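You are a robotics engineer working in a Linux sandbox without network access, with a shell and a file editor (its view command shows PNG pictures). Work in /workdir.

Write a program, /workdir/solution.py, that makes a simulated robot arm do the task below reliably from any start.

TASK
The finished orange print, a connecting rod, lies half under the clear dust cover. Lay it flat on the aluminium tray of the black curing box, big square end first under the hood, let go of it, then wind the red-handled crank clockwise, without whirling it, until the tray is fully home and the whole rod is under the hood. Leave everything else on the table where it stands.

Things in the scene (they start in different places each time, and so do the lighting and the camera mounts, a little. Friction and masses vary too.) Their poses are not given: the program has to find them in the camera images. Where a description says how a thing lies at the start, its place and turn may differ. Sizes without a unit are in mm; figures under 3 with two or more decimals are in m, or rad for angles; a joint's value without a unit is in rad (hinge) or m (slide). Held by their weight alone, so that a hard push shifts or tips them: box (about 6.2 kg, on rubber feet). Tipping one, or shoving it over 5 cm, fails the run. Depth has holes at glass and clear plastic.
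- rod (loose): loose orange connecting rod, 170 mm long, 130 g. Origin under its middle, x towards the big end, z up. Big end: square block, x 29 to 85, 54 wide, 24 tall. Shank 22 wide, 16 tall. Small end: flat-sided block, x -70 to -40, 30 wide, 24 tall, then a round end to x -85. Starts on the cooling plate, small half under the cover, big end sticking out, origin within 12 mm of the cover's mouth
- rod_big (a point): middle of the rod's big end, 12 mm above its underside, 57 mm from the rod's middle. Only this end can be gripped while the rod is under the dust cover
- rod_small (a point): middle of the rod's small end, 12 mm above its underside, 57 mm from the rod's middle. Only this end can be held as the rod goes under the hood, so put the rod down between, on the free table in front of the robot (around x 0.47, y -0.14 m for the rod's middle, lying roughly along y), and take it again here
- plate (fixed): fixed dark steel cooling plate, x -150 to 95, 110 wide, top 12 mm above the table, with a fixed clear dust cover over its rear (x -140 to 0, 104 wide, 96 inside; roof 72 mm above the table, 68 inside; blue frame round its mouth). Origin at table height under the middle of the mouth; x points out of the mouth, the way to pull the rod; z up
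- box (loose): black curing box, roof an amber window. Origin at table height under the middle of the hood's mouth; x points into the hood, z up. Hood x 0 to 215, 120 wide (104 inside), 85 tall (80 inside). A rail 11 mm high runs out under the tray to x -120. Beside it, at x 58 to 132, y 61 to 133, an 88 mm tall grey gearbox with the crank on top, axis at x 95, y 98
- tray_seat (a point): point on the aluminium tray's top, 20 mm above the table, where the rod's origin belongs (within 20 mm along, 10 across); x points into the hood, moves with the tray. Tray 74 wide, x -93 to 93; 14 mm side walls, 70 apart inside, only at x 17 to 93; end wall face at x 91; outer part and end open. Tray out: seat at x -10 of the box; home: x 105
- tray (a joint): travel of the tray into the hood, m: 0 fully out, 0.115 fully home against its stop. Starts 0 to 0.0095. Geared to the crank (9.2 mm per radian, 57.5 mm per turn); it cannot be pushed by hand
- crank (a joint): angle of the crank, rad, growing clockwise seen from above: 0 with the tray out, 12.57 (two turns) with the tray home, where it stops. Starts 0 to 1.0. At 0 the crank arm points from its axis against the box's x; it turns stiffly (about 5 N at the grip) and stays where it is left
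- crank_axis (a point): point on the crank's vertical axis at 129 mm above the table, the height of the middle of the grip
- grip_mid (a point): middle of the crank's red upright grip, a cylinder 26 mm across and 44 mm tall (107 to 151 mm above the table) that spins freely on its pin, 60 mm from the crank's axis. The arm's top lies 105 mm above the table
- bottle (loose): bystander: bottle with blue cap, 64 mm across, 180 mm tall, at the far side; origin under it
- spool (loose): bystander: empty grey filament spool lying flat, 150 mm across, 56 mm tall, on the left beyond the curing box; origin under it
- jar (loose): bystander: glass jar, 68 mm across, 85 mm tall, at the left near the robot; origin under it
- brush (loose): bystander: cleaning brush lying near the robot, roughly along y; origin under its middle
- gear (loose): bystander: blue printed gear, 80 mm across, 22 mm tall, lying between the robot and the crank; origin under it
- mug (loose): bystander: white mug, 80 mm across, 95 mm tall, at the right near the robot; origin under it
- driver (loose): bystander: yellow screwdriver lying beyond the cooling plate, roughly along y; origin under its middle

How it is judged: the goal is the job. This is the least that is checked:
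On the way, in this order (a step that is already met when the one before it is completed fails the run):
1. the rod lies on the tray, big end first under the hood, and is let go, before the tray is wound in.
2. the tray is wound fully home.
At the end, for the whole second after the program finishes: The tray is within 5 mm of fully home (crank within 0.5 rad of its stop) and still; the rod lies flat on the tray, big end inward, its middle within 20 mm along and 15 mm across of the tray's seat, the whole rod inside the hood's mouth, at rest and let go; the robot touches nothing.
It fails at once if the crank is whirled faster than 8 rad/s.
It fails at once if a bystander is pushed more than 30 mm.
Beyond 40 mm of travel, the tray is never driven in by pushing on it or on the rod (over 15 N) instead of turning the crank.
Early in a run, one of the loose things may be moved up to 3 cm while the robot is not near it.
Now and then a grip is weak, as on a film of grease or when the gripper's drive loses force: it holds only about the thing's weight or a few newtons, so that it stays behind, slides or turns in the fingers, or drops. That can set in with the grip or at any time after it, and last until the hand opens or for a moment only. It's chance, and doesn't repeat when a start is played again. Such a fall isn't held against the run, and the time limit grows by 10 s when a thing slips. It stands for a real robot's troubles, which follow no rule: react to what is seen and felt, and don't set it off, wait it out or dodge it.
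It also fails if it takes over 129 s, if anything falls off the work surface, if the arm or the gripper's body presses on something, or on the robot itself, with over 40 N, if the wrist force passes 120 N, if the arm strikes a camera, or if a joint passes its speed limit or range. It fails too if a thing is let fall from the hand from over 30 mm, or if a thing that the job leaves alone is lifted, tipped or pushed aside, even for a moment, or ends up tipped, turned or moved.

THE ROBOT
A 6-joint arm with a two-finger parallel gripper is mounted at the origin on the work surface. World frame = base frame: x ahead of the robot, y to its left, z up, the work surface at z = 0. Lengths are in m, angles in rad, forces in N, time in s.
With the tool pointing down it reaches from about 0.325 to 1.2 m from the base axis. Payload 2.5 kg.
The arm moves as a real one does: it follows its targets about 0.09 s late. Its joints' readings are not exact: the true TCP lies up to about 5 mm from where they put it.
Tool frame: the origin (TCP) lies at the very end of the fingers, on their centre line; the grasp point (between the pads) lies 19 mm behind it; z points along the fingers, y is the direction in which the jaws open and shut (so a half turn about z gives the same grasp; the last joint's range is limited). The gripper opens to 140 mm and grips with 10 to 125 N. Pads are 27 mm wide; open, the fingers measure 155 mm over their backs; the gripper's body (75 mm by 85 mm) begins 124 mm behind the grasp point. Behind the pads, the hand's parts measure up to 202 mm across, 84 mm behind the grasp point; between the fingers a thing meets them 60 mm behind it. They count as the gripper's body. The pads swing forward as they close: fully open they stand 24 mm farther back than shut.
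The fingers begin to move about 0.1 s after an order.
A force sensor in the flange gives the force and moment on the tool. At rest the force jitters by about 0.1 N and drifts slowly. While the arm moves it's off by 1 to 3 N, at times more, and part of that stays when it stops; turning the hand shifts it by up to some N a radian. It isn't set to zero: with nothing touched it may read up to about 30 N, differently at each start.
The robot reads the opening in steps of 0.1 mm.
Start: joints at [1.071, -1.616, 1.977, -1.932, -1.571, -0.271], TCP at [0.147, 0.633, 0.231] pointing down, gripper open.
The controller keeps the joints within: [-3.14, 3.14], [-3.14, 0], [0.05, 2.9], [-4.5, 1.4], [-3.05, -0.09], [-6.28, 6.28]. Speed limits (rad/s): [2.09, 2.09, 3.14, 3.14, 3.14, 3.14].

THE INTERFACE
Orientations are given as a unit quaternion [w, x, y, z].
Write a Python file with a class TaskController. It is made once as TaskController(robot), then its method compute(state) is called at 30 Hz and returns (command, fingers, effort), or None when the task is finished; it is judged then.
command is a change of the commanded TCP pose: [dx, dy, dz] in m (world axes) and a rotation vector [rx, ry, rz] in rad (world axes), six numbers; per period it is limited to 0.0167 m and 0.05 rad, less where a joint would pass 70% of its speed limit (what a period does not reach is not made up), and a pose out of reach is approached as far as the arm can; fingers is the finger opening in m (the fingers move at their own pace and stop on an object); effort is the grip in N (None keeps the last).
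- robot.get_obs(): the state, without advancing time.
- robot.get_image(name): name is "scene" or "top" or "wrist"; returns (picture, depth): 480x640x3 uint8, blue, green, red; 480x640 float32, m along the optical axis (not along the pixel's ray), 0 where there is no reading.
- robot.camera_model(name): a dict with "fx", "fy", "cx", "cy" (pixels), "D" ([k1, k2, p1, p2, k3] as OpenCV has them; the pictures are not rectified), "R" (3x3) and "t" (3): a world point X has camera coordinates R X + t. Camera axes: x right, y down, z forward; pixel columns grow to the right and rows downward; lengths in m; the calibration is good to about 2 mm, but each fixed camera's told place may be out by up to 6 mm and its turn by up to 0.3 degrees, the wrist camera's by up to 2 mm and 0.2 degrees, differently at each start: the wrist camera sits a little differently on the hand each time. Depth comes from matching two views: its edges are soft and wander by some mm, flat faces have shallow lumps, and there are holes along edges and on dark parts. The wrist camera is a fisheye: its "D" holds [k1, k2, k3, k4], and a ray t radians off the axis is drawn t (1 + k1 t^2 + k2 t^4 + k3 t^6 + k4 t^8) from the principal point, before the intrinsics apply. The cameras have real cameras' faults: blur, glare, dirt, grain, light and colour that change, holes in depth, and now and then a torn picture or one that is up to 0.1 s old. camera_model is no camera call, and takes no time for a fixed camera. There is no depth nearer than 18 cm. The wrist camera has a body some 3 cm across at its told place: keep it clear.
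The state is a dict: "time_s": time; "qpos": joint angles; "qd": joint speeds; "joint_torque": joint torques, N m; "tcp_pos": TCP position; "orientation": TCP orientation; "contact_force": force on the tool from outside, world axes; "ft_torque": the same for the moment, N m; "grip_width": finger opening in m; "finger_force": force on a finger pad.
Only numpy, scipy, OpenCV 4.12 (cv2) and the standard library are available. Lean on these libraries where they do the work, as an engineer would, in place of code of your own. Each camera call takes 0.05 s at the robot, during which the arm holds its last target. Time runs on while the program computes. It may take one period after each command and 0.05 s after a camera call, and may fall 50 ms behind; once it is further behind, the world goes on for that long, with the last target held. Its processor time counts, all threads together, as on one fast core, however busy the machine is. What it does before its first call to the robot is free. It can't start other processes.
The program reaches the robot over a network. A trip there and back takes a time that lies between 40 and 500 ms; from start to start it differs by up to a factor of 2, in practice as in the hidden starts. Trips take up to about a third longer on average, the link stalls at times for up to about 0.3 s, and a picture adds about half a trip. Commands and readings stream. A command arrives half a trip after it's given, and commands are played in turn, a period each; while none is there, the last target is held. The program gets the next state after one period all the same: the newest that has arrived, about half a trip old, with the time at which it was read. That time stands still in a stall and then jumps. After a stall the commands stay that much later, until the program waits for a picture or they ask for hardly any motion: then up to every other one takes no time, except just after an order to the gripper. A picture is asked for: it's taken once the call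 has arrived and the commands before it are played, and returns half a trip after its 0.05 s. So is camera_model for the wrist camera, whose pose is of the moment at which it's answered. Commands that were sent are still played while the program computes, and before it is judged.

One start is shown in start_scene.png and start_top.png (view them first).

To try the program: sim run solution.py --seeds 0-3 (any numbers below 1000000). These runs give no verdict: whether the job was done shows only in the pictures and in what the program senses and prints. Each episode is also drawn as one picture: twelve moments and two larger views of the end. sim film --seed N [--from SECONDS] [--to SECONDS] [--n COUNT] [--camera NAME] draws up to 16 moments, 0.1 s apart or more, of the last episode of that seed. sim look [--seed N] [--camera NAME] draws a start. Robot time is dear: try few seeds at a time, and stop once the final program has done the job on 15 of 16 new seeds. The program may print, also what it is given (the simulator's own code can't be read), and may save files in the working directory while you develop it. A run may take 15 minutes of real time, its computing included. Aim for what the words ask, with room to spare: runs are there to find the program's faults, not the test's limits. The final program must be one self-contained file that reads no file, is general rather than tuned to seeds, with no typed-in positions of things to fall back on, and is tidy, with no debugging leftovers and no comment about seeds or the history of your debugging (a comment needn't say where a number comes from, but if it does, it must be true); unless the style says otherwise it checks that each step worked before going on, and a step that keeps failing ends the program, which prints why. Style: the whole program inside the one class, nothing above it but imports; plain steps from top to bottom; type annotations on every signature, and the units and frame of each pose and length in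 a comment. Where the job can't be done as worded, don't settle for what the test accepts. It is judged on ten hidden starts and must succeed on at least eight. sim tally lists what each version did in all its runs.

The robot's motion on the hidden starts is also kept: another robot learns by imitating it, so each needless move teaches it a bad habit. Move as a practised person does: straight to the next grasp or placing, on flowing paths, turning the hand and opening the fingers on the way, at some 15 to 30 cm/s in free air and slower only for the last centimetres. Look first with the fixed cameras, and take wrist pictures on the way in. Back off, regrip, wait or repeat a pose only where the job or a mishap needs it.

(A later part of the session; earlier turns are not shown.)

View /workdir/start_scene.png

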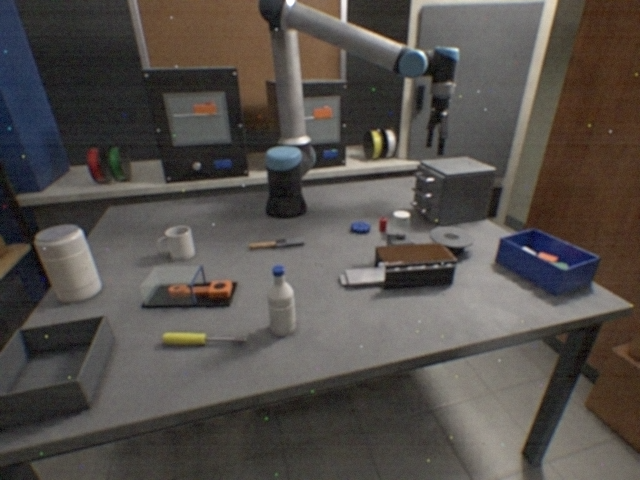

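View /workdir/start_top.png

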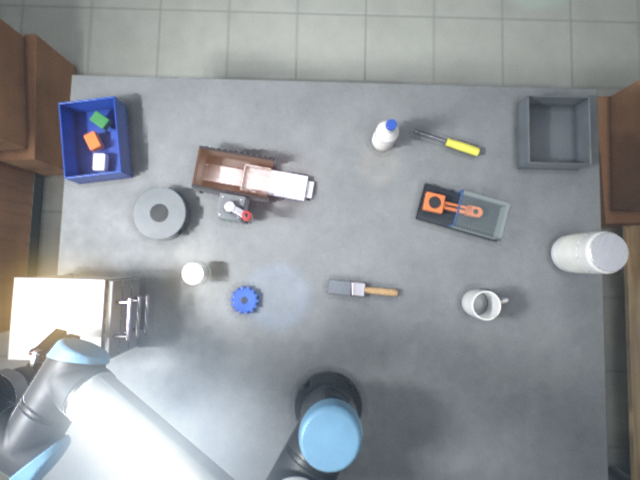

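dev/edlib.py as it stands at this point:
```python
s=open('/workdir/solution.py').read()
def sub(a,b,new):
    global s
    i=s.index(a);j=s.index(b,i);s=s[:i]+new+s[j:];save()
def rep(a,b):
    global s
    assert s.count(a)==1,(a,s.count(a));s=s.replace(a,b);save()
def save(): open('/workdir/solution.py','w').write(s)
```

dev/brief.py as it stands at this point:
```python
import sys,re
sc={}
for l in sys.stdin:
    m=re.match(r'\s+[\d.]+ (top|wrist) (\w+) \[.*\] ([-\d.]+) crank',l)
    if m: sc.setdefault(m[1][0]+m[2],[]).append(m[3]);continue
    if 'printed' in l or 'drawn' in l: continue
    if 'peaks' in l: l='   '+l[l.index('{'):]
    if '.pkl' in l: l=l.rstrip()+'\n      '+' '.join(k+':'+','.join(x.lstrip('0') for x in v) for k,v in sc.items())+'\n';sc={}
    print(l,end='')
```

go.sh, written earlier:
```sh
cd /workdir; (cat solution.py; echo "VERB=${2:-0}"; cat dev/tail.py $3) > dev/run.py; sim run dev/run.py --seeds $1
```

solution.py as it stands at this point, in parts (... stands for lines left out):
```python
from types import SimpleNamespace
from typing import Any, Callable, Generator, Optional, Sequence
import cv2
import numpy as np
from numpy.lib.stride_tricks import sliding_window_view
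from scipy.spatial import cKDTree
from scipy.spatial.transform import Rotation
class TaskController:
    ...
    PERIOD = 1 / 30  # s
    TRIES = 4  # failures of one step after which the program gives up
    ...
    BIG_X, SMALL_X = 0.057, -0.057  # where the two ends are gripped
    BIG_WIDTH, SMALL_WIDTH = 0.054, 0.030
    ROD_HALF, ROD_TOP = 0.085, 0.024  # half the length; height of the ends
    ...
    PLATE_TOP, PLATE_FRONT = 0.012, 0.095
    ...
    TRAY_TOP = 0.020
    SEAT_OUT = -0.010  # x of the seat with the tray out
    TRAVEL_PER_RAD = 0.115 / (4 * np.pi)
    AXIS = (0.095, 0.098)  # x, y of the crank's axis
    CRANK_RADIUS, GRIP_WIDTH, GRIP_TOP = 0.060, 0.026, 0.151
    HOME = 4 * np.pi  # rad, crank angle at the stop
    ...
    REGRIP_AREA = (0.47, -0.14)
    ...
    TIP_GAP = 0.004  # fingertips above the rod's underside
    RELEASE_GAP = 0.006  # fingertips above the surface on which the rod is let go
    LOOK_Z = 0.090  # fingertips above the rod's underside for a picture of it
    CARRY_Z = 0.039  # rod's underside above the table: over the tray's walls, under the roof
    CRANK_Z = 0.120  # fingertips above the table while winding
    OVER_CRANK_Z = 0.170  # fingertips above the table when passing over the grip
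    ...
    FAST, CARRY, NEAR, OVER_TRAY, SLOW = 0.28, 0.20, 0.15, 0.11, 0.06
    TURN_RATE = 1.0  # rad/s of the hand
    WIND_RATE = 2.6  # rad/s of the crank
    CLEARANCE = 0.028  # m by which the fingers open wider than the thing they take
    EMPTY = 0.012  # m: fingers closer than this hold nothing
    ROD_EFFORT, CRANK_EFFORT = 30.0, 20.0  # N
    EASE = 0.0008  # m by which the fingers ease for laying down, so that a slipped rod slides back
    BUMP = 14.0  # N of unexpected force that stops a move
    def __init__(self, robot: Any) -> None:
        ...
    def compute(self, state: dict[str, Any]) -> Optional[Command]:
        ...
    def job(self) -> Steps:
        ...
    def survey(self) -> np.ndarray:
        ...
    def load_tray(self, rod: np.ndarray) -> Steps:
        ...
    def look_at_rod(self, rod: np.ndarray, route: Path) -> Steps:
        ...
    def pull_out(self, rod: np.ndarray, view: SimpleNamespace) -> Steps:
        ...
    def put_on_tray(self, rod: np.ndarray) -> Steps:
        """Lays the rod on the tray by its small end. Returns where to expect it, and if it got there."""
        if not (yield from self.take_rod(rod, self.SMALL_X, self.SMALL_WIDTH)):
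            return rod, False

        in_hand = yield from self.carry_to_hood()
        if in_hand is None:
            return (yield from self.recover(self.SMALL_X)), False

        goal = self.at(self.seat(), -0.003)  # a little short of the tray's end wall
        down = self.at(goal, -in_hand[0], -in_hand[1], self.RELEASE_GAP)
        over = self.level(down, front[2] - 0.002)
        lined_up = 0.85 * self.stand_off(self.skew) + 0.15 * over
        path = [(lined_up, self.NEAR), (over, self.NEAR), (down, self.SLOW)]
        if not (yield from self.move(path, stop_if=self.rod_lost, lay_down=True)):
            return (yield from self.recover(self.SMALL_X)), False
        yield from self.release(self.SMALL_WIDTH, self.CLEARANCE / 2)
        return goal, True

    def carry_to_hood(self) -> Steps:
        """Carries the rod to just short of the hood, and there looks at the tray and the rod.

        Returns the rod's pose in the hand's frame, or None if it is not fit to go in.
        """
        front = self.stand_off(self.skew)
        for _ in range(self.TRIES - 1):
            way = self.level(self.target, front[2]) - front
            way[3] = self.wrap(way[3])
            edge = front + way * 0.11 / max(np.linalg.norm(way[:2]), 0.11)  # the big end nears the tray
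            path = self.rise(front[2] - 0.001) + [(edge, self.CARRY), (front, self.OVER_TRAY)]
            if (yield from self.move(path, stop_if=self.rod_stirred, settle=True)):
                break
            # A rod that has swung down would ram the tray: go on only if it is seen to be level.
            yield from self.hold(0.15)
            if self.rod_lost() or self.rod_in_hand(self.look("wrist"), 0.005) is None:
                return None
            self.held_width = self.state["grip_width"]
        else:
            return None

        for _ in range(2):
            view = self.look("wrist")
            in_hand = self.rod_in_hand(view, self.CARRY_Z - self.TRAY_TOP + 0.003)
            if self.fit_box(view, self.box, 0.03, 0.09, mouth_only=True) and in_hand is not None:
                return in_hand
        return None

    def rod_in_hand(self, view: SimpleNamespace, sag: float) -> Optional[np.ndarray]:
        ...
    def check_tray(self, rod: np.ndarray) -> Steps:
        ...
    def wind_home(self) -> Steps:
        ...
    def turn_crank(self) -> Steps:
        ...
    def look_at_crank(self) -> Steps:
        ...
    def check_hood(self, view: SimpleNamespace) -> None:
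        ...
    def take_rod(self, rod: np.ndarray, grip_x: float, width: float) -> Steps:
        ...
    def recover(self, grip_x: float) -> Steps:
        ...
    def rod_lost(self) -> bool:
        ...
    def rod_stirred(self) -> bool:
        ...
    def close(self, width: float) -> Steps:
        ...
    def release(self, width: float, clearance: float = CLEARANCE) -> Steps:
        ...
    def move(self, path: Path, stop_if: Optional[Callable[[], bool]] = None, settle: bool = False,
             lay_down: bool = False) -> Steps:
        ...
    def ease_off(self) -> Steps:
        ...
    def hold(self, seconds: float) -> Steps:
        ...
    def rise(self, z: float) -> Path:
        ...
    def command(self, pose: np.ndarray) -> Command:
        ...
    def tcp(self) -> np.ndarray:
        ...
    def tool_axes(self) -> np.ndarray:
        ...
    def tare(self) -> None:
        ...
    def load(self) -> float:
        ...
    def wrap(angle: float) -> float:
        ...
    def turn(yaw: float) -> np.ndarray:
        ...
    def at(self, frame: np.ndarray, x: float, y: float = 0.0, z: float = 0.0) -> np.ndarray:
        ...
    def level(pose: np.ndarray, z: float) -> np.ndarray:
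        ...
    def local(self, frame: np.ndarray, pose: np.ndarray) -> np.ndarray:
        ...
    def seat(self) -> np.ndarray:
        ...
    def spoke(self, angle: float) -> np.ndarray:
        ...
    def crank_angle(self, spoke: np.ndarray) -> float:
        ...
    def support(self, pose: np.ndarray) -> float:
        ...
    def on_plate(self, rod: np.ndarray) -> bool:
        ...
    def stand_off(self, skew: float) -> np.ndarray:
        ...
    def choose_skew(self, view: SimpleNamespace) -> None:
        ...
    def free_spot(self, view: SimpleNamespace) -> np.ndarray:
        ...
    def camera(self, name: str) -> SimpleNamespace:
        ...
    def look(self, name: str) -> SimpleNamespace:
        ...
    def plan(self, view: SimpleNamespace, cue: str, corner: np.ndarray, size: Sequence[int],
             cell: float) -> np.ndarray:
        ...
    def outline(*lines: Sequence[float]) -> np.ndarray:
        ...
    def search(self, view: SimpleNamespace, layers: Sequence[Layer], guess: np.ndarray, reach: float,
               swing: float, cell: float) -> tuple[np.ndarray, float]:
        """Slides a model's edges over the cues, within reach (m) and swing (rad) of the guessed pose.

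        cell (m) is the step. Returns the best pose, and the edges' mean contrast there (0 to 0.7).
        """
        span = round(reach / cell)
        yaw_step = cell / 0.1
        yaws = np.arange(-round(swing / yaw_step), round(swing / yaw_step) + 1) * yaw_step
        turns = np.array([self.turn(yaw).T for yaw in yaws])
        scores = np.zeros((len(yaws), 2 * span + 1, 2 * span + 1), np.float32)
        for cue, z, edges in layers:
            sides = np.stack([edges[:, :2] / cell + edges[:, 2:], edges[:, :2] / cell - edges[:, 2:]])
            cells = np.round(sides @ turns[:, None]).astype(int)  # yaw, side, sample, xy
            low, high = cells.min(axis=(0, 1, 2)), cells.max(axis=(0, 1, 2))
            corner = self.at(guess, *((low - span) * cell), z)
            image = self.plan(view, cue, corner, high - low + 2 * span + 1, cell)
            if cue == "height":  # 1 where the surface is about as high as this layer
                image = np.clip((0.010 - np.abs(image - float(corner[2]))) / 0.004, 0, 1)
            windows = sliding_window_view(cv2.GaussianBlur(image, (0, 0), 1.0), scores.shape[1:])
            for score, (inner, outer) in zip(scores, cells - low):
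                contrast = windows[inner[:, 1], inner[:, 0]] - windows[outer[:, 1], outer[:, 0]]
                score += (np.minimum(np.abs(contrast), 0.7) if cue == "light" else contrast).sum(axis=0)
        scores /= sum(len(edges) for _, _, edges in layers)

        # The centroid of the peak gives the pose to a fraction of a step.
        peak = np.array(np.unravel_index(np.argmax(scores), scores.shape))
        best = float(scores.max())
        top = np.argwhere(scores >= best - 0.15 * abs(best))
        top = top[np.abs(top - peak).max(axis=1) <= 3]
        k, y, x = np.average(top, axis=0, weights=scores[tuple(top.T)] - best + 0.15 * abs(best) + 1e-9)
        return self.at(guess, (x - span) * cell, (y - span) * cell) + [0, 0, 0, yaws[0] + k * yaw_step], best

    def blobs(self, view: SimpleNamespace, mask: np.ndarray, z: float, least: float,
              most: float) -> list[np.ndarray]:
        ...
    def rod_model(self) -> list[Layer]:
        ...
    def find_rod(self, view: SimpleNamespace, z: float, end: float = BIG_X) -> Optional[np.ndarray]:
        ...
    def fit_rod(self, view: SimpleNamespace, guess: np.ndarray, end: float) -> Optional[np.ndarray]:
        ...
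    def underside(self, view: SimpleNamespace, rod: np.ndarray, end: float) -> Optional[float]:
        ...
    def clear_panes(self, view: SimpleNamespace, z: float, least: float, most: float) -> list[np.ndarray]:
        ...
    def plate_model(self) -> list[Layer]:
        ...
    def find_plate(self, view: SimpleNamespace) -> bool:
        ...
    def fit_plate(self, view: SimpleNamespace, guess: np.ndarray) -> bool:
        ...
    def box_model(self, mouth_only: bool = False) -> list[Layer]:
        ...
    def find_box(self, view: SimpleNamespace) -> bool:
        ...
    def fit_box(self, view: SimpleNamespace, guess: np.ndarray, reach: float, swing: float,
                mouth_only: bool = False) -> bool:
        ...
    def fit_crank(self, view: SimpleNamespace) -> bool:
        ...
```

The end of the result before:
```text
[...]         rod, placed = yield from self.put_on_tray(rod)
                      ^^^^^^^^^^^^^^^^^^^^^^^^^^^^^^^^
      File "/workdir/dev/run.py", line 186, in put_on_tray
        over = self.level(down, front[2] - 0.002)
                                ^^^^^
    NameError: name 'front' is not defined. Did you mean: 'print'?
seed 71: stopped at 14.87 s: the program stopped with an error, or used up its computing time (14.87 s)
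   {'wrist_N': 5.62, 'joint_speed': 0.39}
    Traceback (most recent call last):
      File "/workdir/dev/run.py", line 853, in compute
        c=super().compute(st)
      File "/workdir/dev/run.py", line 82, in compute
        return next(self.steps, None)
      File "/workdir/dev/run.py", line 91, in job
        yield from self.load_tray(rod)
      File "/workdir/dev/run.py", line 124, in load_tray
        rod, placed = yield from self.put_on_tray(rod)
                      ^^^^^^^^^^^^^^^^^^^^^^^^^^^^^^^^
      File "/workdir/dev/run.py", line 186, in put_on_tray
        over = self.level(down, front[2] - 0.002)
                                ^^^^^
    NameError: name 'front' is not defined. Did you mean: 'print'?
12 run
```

```bash
cd /workdir/dev; python3 - <<'E'
from edlib import *
rep('''        over = self.level(down, front[2] - 0.002)
        lined_up = 0.85 * self.stand_off(self.skew) + 0.15 * over
''','''        front = self.stand_off(self.skew)
        over = self.level(down, front[2] - 0.002)
        lined_up = front + 0.15 * (over - front)
''')
E
cat > lint.py <<'E'
import symtable,builtins,re,ast
s=open('/workdir/solution.py').read();t=symtable.symtable(s,'s','exec');G=set(t.get_identifiers())|set(dir(builtins))
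def w(t):
    for x in t.get_symbols():
        if x.is_global() and x.get_name() not in G: print('undefined',t.get_name(),x.get_name())
    for c in t.get_children(): w(c)
w(t)
import sys;sys.path.insert(0,'/workdir');from solution import TaskController as T
o=T(None)
print('missing',{a for a in re.findall(r'self\.(\w+)',s) if not hasattr(o,a)},'unused',[a for a in vars(T) if a[0]!='_' and len(re.findall(r'\b'+a+r'\b',s))<2],'maxlen',max(map(len,s.splitlines())))
E
python3 lint.py; sed -n 1,480p ../solution.py
```

```text
missing set() unused ['compute'] maxlen 116
from types import SimpleNamespace
from typing import Any, Callable, Generator, Optional, Sequence

import cv2
import numpy as np
from numpy.lib.stride_tricks import sliding_window_view
from scipy.spatial import cKDTree
from scipy.spatial.transform import Rotation


class TaskController:
    """Takes the rod from under the dust cover, lays it on the tray and winds the tray home.

    Units are m, rad, N and s. A pose is [x, y, z, yaw] in the world frame, z counted from the
    table top. The hand always points down; its yaw is that of the tool's x axis, the side on
    which the wrist camera sits. Rod, plate and box frames are those of the task description.
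    Methods that return Steps are generators that yield one command per period.
    """

    Command = tuple[list[float], float, float]  # pose change (m, rad; world), opening m, grip N
    Steps = Generator[Command, None, Any]
    Path = list[tuple[np.ndarray, float]]  # legs: TCP pose (world), speed towards it (m/s)
    Layer = tuple[str, float, np.ndarray]  # cue, height (m, own frame), edge samples: see outline

    PERIOD = 1 / 30  # s
    TRIES = 4  # failures of one step after which the program gives up

    # Rod, m, rod frame.
    BIG_X, SMALL_X = 0.057, -0.057  # where the two ends are gripped
    BIG_WIDTH, SMALL_WIDTH = 0.054, 0.030
    ROD_HALF, ROD_TOP = 0.085, 0.024  # half the length; height of the ends
    # Plate, m, plate frame.
    PLATE_TOP, PLATE_FRONT = 0.012, 0.095
    # Box, m, box frame.
    TRAY_TOP = 0.020
    SEAT_OUT = -0.010  # x of the seat with the tray out
    TRAVEL_PER_RAD = 0.115 / (4 * np.pi)
    AXIS = (0.095, 0.098)  # x, y of the crank's axis
    CRANK_RADIUS, GRIP_WIDTH, GRIP_TOP = 0.060, 0.026, 0.151
    HOME = 4 * np.pi  # rad, crank angle at the stop
    # The free table that the task names for changing grip: x, y of the rod's middle, m, world.
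    REGRIP_AREA = (0.47, -0.14)

    # Heights, m.
    TIP_GAP = 0.004  # fingertips above the rod's underside
    RELEASE_GAP = 0.006  # fingertips above the surface on which the rod is let go
    LOOK_Z = 0.090  # fingertips above the rod's underside for a picture of it
    CARRY_Z = 0.039  # rod's underside above the table: over the tray's walls, under the roof
    CRANK_Z = 0.120  # fingertips above the table while winding
    OVER_CRANK_Z = 0.170  # fingertips above the table when passing over the grip

    # Speeds in m/s: in free air, with the rod, close to things, onto the tray, for the last centimetres.
    FAST, CARRY, NEAR, OVER_TRAY, SLOW = 0.28, 0.20, 0.15, 0.11, 0.06
    TURN_RATE = 1.0  # rad/s of the hand
    WIND_RATE = 2.6  # rad/s of the crank
    CLEARANCE = 0.028  # m by which the fingers open wider than the thing they take
    EMPTY = 0.012  # m: fingers closer than this hold nothing
    ROD_EFFORT, CRANK_EFFORT = 30.0, 20.0  # N
    EASE = 0.0008  # m by which the fingers ease for laying down, so that a slipped rod slides back
    BUMP = 14.0  # N of unexpected force that stops a move

    def __init__(self, robot: Any) -> None:
        self.robot = robot
        self.state: dict[str, Any] = {}
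        self.target = np.zeros(4)  # commanded TCP pose, with z as the robot reports it
        self.table_z = 0.0  # m, the table top in the robot's reported z
        self.opening, self.effort = 0.14, self.ROD_EFFORT  # m, N
        self.held_width = 0.0  # m, the opening when the last grip had closed
        self.unloaded = np.zeros(3)  # N, world: the force reading with nothing touched
        self.unloaded_moment = np.zeros(3)  # N m, tool frame: likewise
        self.plate = np.zeros(4)  # pose, world
        self.box = np.zeros(4)  # pose, world
        self.skew = 0.0  # rad by which the rod is brought in askew, to keep the hand off tall things
        self.crank = 0.5  # rad, clockwise from the tray's outer stop
        self.spot: Optional[np.ndarray] = None  # pose of the rod for changing grip, world
        self.cameras: dict[str, SimpleNamespace] = {}
        self.steps = self.job()

    def compute(self, state: dict[str, Any]) -> Optional[Command]:
        self.state = state
        try:
            return next(self.steps, None)
        except RuntimeError as reason:
            print(f"Stopped at {state['time_s']:.1f} s: {reason}")
            return None

    # ------------------------------------------------------------------ the job

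    def job(self) -> Steps:
        rod = self.survey()
        yield from self.load_tray(rod)
        view = yield from self.wind_home()
        self.check_hood(view)
        print("Done: the tray is home with the rod under the hood.")

    def survey(self) -> np.ndarray:
        """Finds everything from above. Returns the rod's pose."""
        self.target = self.tcp()
        self.tare()
        self.camera("wrist")
        for _ in range(self.TRIES):
            view = self.look("top")
            if self.find_box(view) and self.find_plate(view):
                self.choose_skew(view)
                mouth = self.level(self.plate, self.PLATE_TOP)
                rod = self.fit_rod(view, mouth, self.BIG_X)
                return mouth if rod is None else rod  # the wrist camera will look again
        raise RuntimeError("the top camera does not show the cooling plate and the curing box")

    def load_tray(self, rod: np.ndarray) -> Steps:
        """Brings the rod from its pose to the tray's seat, each time from where it is seen to lie."""
        # Rise clear of the cabinet at the start, and stay high until the crank is passed.
        way = self.at(rod, self.BIG_X) - self.target
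        leave, via = self.target + 0.1 * way, self.target + 0.6 * way
        leave[2], via[2] = self.target[2] + 0.04, self.OVER_CRANK_Z + 0.04
        route = [(leave, self.FAST), (via, self.FAST)]

        for _ in range(2 * self.TRIES):
            rod, view = yield from self.look_at_rod(rod, route)
            route = []
            if self.on_plate(rod):
                rod = yield from self.pull_out(rod, view)
                continue
            rod, placed = yield from self.put_on_tray(rod)
            if placed:
                rod, seated = yield from self.check_tray(rod)
                if seated:
                    return
        raise RuntimeError("the rod could not be laid on the tray")

    def look_at_rod(self, rod: np.ndarray, route: Path) -> Steps:
        """Goes by the route over the end to be gripped. Returns the rod's pose and the picture."""
        for _ in range(self.TRIES):
            big = self.on_plate(rod)
            end, width = (self.BIG_X, self.BIG_WIDTH) if big else (self.SMALL_X, self.SMALL_WIDTH)
            self.opening = width + self.CLEARANCE
            hover = self.at(rod, end, 0, self.LOOK_Z)
            yield from self.move(self.rise(hover[2] - 0.04) + route + [(hover, self.FAST)], settle=True)
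            route = []

            view = self.look("wrist")
            if self.spot is None:
                self.spot = self.free_spot(view)
            seen = self.fit_rod(view, rod, end)
            if seen is None:
                seen = self.find_rod(view, 0.0, end)
            overhead = seen is not None and np.all(np.abs(self.local(rod, seen)) < [0.06, 0.06, 0.06, 0.35])
            if overhead and self.on_plate(seen) == big:
                seen[2] = max(seen[2], self.support(self.at(seen, end)))
                return seen, view
            if seen is None:
                seen = self.find_rod(self.look("top"), 0.0)
            if seen is not None:
                rod = seen
        raise RuntimeError("the rod cannot be found")

    def pull_out(self, rod: np.ndarray, view: SimpleNamespace) -> Steps:
        """Draws the rod out by its big end and lays it on the table. Returns where to expect it."""
        self.fit_plate(view, self.plate)
        middle = self.local(self.plate, rod)[0]  # m, x of the rod's middle in the plate frame
        grip_x = float(np.clip(0.042 - middle, self.BIG_X, 0.075))  # keeps the fingers off the cover
        if not (yield from self.take_rod(rod, grip_x, self.BIG_WIDTH)):
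            return rod

        lifted = self.level(self.at(rod, grip_x), self.PLATE_TOP + self.TIP_GAP + 0.010)
        out = lifted + self.at(self.plate, max(self.ROD_HALF + 0.025 - middle, 0)) - self.plate
        down = self.at(self.spot, grip_x, 0, self.RELEASE_GAP)
        over = self.level(down, lifted[2])
        path = [(lifted, self.SLOW), (out, self.NEAR), (over, self.CARRY), (down, self.SLOW)]
        if not (yield from self.move(path, stop_if=self.rod_lost, lay_down=True)):
            return (yield from self.recover(grip_x))
        yield from self.release(self.BIG_WIDTH)
        return self.spot

    def put_on_tray(self, rod: np.ndarray) -> Steps:
        """Lays the rod on the tray by its small end. Returns where to expect it, and if it got there."""
        if not (yield from self.take_rod(rod, self.SMALL_X, self.SMALL_WIDTH)):
            return rod, False

        in_hand = yield from self.carry_to_hood()
        if in_hand is None:
            return (yield from self.recover(self.SMALL_X)), False

        goal = self.at(self.seat(), -0.003)  # a little short of the tray's end wall
        down = self.at(goal, -in_hand[0], -in_hand[1], self.RELEASE_GAP)
        front = self.stand_off(self.skew)
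        over = self.level(down, front[2] - 0.002)
        lined_up = front + 0.15 * (over - front)
        path = [(lined_up, self.NEAR), (over, self.NEAR), (down, self.SLOW)]
        if not (yield from self.move(path, stop_if=self.rod_lost, lay_down=True)):
            return (yield from self.recover(self.SMALL_X)), False
        yield from self.release(self.SMALL_WIDTH, self.CLEARANCE / 2)
        return goal, True

    def carry_to_hood(self) -> Steps:
        """Carries the rod to just short of the hood, and there looks at the tray and the rod.

        Returns the rod's pose in the hand's frame, or None if it is not fit to go in.
        """
        front = self.stand_off(self.skew)
        for _ in range(self.TRIES - 1):
            way = self.level(self.target, front[2]) - front
            way[3] = self.wrap(way[3])
            edge = front + way * 0.11 / max(np.linalg.norm(way[:2]), 0.11)  # the big end nears the tray
            path = self.rise(front[2] - 0.001) + [(edge, self.CARRY), (front, self.OVER_TRAY)]
            if (yield from self.move(path, stop_if=self.rod_stirred, settle=True)):
                break
            # A rod that has swung down would ram the tray: go on only if it is seen to be level.
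            yield from self.hold(0.15)
            if self.rod_lost() or self.rod_in_hand(self.look("wrist"), 0.005) is None:
                return None
            self.held_width = self.state["grip_width"]
        else:
            return None

        for _ in range(2):
            view = self.look("wrist")
            in_hand = self.rod_in_hand(view, self.CARRY_Z - self.TRAY_TOP + 0.003)
            if self.fit_box(view, self.box, 0.03, 0.09, mouth_only=True) and in_hand is not None:
                return in_hand
        return None

    def rod_in_hand(self, view: SimpleNamespace, sag: float) -> Optional[np.ndarray]:
        """The pose, in the hand's frame, of the rod held by its small end.

        None if it is not seen, is askew or tilted up, or its big end hangs more than sag (m).
        """
        hand = self.tcp()
        expected = self.at(hand, -self.SMALL_X, 0, -self.TIP_GAP)
        rod = self.fit_rod(view, expected, self.BIG_X)
        if rod is None or self.underside(view, rod, self.BIG_X) is None:
            return None
        x, y, z, yaw = self.local(expected, rod)
        straight = abs(x) < 0.012 and abs(y) < 0.006 and abs(yaw) < 0.06
        return self.local(hand, rod) if straight and -sag < z < 0.010 else None

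    def check_tray(self, rod: np.ndarray) -> Steps:
        """On the way to the crank, looks at rod and crank. Returns the rod's pose and if it is seated."""
        lookout = self.at(self.box, -0.075, 0.035, self.OVER_CRANK_Z - 0.01)
        yield from self.move(self.rise(0.085) + [(lookout, self.FAST)], settle=True)
        for _ in range(self.TRIES - 1):
            view = self.look("wrist")
            seen = self.fit_rod(view, rod, self.SMALL_X)
            if self.fit_box(view, self.box, 0.036, 0.1) and seen is not None:
                break
        else:
            print("The rod is not seen on the tray.")
            return rod, False

        crank_seen = self.fit_crank(view)
        x, y, z, yaw = self.local(self.seat(), seen)
        between_walls = abs(y + self.BIG_X * yaw) < 0.007
        if not (between_walls and -0.012 < x < 0.009 and abs(y) < 0.009 and abs(z) < 0.005):
            print(f"The rod lies {x * 1e3:.0f} mm along and {y * 1e3:.0f} mm across from its seat: again.")
            return seen, False
        if not crank_seen:
            yield from self.look_at_crank()
        return seen, True

    def wind_home(self) -> Steps:
        """Winds the crank to its stop, taking the grip again if it slips. Returns the last picture."""
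        for _ in range(self.TRIES + 1):
            self.opening, self.effort = self.GRIP_WIDTH + self.CLEARANCE, self.CRANK_EFFORT
            grip = self.at(self.box, *self.AXIS, self.CRANK_Z)
            grip[:2] += self.CRANK_RADIUS * self.spoke(self.crank)
            path = [(self.level(grip, self.OVER_CRANK_Z), self.FAST), (self.at(grip, 0, 0, 0.015), self.NEAR),
                    (grip, self.SLOW)]
            if (yield from self.move(path)) and (yield from self.close(self.GRIP_WIDTH)):
                yield from self.turn_crank()
            if self.state["grip_width"] > self.EMPTY:
                yield from self.release(self.GRIP_WIDTH)

            view = yield from self.look_at_crank()
            if self.crank > self.HOME - 0.12:
                return view
            print(f"The crank stands at {self.crank:.2f} rad: taking it again.")
        raise RuntimeError("the crank could not be wound home")

    def turn_crank(self) -> Steps:
        """Leads the held grip round until the stop is felt or the grip is lost.

        The crank holds the hand to its true circle, so a Kalman filter can find that circle's
        centre from the measured places. Unlike force feedback, this does not mind the link's delay.
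        """
        angle, rate = self.crank, 0.0  # commanded: rad, rad/s
        centre = self.target[:2] - self.CRANK_RADIUS * self.spoke(angle)  # m, world: as commanded
        estimate, covariance = centre.copy(), np.eye(2) * 0.0015**2  # m, m^2
        give = 4e-5  # m/N between the TCP and the crank's pin
        last = self.HOME + 0.08  # rad: as far as the stop is felt for
        waited = 0.0  # s there
        while waited < 0.5:
            reach = self.state["tcp_pos"][:2] - estimate
            self.crank = self.crank_angle(reach)
            outward, onward = self.spoke(self.crank), self.spoke(self.crank + np.pi / 2)
            force = (self.state["contact_force"] - self.unloaded)[:2]
            if abs(self.state["grip_width"] - self.GRIP_WIDTH) > 0.006:
                return
            at_stop = self.crank > self.HOME - 0.15 and -force @ onward > 12
            if at_stop or np.linalg.norm(force) > 35:
                yield from self.ease_off()
                return

            strain = abs(force @ outward)  # N: high when the grip has shifted in the fingers
            covariance += np.eye(2) * (0.001**2 + (0.0004 * strain)**2) * self.PERIOD
            gain = covariance @ outward / (outward @ covariance @ outward + 0.0005**2)
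            estimate += gain * (np.linalg.norm(reach) + give * force @ outward - self.CRANK_RADIUS)
            covariance -= np.outer(gain, outward @ covariance)
            centre += np.clip(0.3 * (estimate - centre), -0.001, 0.001)

            braking = np.sqrt(2 * 4.0 * max(self.HOME - 0.05 - angle, 0))
            easing = max(self.WIND_RATE * np.clip(1.6 - strain / 16, 0.25, 1), rate - 8.0 * self.PERIOD)
            rate = min(rate + 6.0 * self.PERIOD, easing, max(braking, 0.15))
            angle = min(angle + rate * self.PERIOD, last)
            waited += self.PERIOD * (angle == last)
            radius = self.CRANK_RADIUS * (1 + 0.002 * rate**2)  # the lagging arm cuts inside its path
            yield self.command(np.r_[centre + radius * self.spoke(angle), self.target[2:]])

    def look_at_crank(self) -> Steps:
        """Rises to where the whole crank is in view and reads its angle. Returns the picture."""
        lookout = self.at(self.box, 0.015, self.AXIS[1], self.OVER_CRANK_Z + 0.02)
        yield from self.move(self.rise(self.OVER_CRANK_Z) + [(lookout, self.NEAR)], settle=True)
        for _ in range(self.TRIES):
            view = self.look("wrist")
            if self.fit_box(view, self.box, 0.036, 0.1) and self.fit_crank(view):
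                return view
        raise RuntimeError("the crank cannot be seen")

    def check_hood(self, view: SimpleNamespace) -> None:
        """Makes sure, through the amber roof, that the rod has gone in with the tray."""
        rod, contrast = self.search(view, self.rod_model(), self.seat(), 0.03, 0.1, 0.002)
        if contrast < 0.08 or self.local(self.box, rod)[0] < self.ROD_HALF:
            raise RuntimeError("the tray is home, but the rod is not seen wholly under the hood")

    # ------------------------------------------------------------------ gripping

    def take_rod(self, rod: np.ndarray, grip_x: float, width: float) -> Steps:
        """Grips the rod at grip_x (m, rod frame), where it is width (m) wide. Returns whether it holds."""
        grasp = self.at(rod, grip_x, 0, self.TIP_GAP)
        path = [(self.at(grasp, 0, 0, 0.045), self.NEAR), (self.at(grasp, 0, 0, 0.012), self.NEAR),
                (grasp, self.SLOW)]
        if (yield from self.move(path)):
            if grip_x < 0 and np.linalg.norm((grasp - self.box)[:2]) > 0.2:
                # The box may have been moved, and the arm does not hide it: look while the fingers close.
                self.opening = 0.0
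                yield self.command(self.target)
                view = self.look("top")
                self.find_box(view)
                self.choose_skew(view)
            if (yield from self.close(width)):
                return True
        print("The rod was not gripped.")
        yield from self.release(width)
        return False

    def recover(self, grip_x: float) -> Steps:
        """After a slip or a bump, lays the rod down if it is still held. Returns where to expect it.

        grip_x (m, rod frame) is where it was gripped.
        """
        print(f"The rod slipped or met something at {self.state['time_s']:.1f} s.")
        lost = self.at(self.tcp(), -grip_x - 0.02)
        yield from self.hold(0.4)  # the arm stops, and empty fingers shut
        width, hand = self.state["grip_width"], self.tcp()
        if width < self.EMPTY:
            return self.level(lost, self.support(lost))

        # Lay it down where it is if both ends have the same support; otherwise on the free spot.
        rod, path = self.at(hand, -grip_x), []
        ends = [self.at(rod, x) for x in (self.SMALL_X, self.BIG_X)]
        on_tray = all(self.support(end) == self.TRAY_TOP for end in ends)
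        if self.on_plate(rod) and grip_x > 0:
            rod[2] = self.support(hand)
        elif on_tray:
            rod[2] = self.TRAY_TOP
        else:
            if self.local(self.box, ends[1])[0] > -0.045:  # back out of the hood first
                path.append((self.stand_off(self.skew), self.NEAR))
            rod, hand = self.spot, self.level(self.at(self.spot, grip_x), hand[2])
        down = self.level(hand, rod[2] + self.RELEASE_GAP)
        low = self.level(hand, min(hand[2], down[2] + 0.016))
        yield from self.move(path + [(hand, self.NEAR), (low, self.SLOW), (down, self.SLOW / 2)], lay_down=True)
        if self.tcp()[2] > self.support(self.tcp()) + 0.028:  # stopped on the way: never let go high up
            yield from self.move([(self.level(self.tcp(), self.support(self.tcp()) + 0.015), self.SLOW / 2)])
        yield from self.release(width)
        return rod

    def rod_lost(self) -> bool:
        """Whether the end that was gripped has left the fingers."""
        return abs(self.state["grip_width"] - self.held_width) > 0.005

    def rod_stirred(self) -> bool:
        """Whether the rod may have moved in the fingers: they have given, gone slack, or felt a jolt."""
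        jolt = np.linalg.norm(self.state["ft_torque"] @ self.tool_axes() - self.unloaded_moment)  # N m
        return (abs(self.state["grip_width"] - self.held_width) > 0.00005
                or self.state["finger_force"] < 0.5 * self.effort or jolt > 0.65)

    def close(self, width: float) -> Steps:
        """Closes the fingers. Returns whether they stopped on something width (m) wide."""
        self.opening = 0.0
        for _ in range(round(2.0 / self.PERIOD)):
            before = self.state
            yield self.command(self.target)
            now = self.state["grip_width"]
            if now < width - 0.005:
                return False
            stopped = self.state["time_s"] > before["time_s"] and abs(now - before["grip_width"]) < 0.00005
            if stopped and now < width + 0.004:
                self.held_width = now
                return True
        return False

    def release(self, width: float, clearance: float = CLEARANCE) -> Steps:
        """Opens the fingers by clearance (m) more than a thing's width (m)."""
        self.opening = width + clearance
        for _ in range(round(2.0 / self.PERIOD)):
            yield self.command(self.target)
            if self.state["grip_width"] > width + 0.005:
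                return
        raise RuntimeError("the fingers do not open")

    # ------------------------------------------------------------------ moving

    def move(self, path: Path, stop_if: Optional[Callable[[], bool]] = None, settle: bool = False,
             lay_down: bool = False) -> Steps:
        """Flows along a path, rounding its corners.

        Returns False on a bump, or as soon as stop_if holds. settle lets the lagging
        arm come to rest for a picture. With lay_down the last leg is made with a light grip,
        and may end early on the surface.
        """
        times, corners = [0.0], [self.target]
        for pose, speed in path:
            leg = pose + [0, 0, self.table_z, 0] - corners[-1]
            leg[3] = self.wrap(leg[3])
            times.append(times[-1] + max(np.linalg.norm(leg[:3]) / speed, abs(leg[3]) / self.TURN_RATE))
            corners.append(corners[-1] + leg)
        window = np.hanning(13)[1:-1]
        ticks = np.arange(2 - len(window), times[-1] / self.PERIOD + len(window) + 2 * settle) * self.PERIOD
        poses = np.column_stack([np.convolve(np.interp(ticks, times, axis), window / window.sum(), "valid")
                                 for axis in np.transpose(corners)])

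        limit = self.load() + self.BUMP
        for pose, time in zip(poses, ticks[len(window) - 1:]):
            landing = lay_down and time >= times[-2]
            if landing and self.opening == 0.0:
                self.opening = min(self.held_width, self.state["grip_width"]) + self.EASE
            yield self.command(pose)
            if self.load() > limit:
                landed = landing and (self.state["contact_force"] - self.unloaded)[2] > 0.8 * self.load()
                if not landed:
                    print(f"Felt {self.load():.0f} N at {self.state['time_s']:.1f} s.")
                yield from self.ease_off()
                return landed
            if stop_if is not None and stop_if():
                return False
        return True

    def ease_off(self) -> Steps:
        """Takes the target back to where the hand was when it met something."""
        back = np.r_[self.state["tcp_pos"], self.target[3]]
        count = int(np.linalg.norm(back - self.target) / 0.006) + 2
        for pose in np.linspace(self.target, back, count + 1)[1:]:
            yield self.command(pose)

    def hold(self, seconds: float) -> Steps:
        for _ in range(round(seconds / self.PERIOD)):
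            yield self.command(self.target)

    def rise(self, z: float) -> Path:
        """The leg straight up to z (m above the table); none if the hand is already that high."""
        return [(self.level(self.target, z), self.NEAR)] if self.target[2] - self.table_z < z else []

    def command(self, pose: np.ndarray) -> Command:
        """The command that takes the target to pose (world, z as the robot reports it)."""
        step, self.target = pose - self.target, pose
        return [*step[:3], 0.0, 0.0, step[3]], self.opening, self.effort

    def tcp(self) -> np.ndarray:
        """The measured TCP pose, world."""
        x_axis = self.tool_axes()[:, 0]
```

```bash
cd /workdir/dev; python3 - <<'E'
from edlib import *
rep('''        return self.at(guess, (x - span) * cell, (y - span) * cell) + [0, 0, 0, yaws[0] + k * yaw_step], best''','''        pose = self.at(guess, (x - span) * cell, (y - span) * cell)
        pose[3] = self.wrap(pose[3] + yaws[0] + k * yaw_step)
        return pose, best''')
rep('''    def hold(self, seconds: float) -> Steps:
''','''    def hold(self, seconds: float) -> Steps:
        """Keeps the target for a time (s)."""
''')
rep('''            self.held_width = self.state["grip_width"]
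        else''','''            print("The rod stirred in the fingers but hangs level.")
            self.held_width = self.state["grip_width"]
        else''')
E
python3 lint.py; cd ..; sh dev/go.sh 64-67 | tee dev/last.txt | python3 dev/brief.py
```

```text
missing set() unused ['compute'] maxlen 116
seed 64: ran (39.78 s, 0.07 s of it while the program computed)
   {'wrist_N': 28.18, 'joint_speed': 0.37}
    The rod slipped or met something at 15.7 s.
    Done: the tray is home with the rod under the hood.
    /workdir/data/r_1799221373395.pkl crank 12.54 skew 0.3 spot [ 0.47   -0.14    0.      1.5369] minff 10
      tamber:.32,.33,.31 tred:.34,.31,.30 tblue:.34 torange:.47 worange:.39,.47,.34,.45,.51,.29,.25 wblue:.38 wamber:.40,.37,.39,.39 wred:.43,.52
seed 65: ran (31.19 s)
   {'wrist_N': 20.4, 'joint_speed': 0.33}
    Done: the tray is home with the rod under the hood.
    /workdir/data/r_1799221362372.pkl crank 12.54 skew 0.0 spot [ 0.49   -0.15    0.      1.3568] minff 11
      tamber:.36,.34 tred:.36,.33 tblue:.33 torange:.39 worange:.34,.44,.48,.38,.41 wblue:.36 wamber:.41,.43,.41,.38 wred:.44,.53
seed 66: ran (31.38 s)
   {'wrist_N': 22.25, 'joint_speed': 0.39}
    Done: the tray is home with the rod under the hood.
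    /workdir/data/r_1799221361692.pkl crank 12.55 skew 0.1 spot [ 0.51   -0.14    0.      1.5027] minff 13
      tamber:.35,.37 tred:.28,.31 tblue:.46 torange:.41 worange:.34,.36,.31,.30,.41 wblue:.26 wamber:.39,.37,.41,.36 wred:.11,.54
seed 67: ran (30.55 s)
   {'wrist_N': 21.78, 'joint_speed': 0.4}
    Done: the tray is home with the rod under the hood.
    /workdir/data/r_1799221361827.pkl crank 12.54 skew 0.0 spot [ 0.45   -0.19    0.      1.4248] minff 12
      tamber:.36,.35 tred:.33,.34 tblue:.51 torange:.38 worange:.35,.43,.39,.36,.37 wblue:.39 wamber:.34,.34,.37,.38 wred:.47,.53
4 run
```

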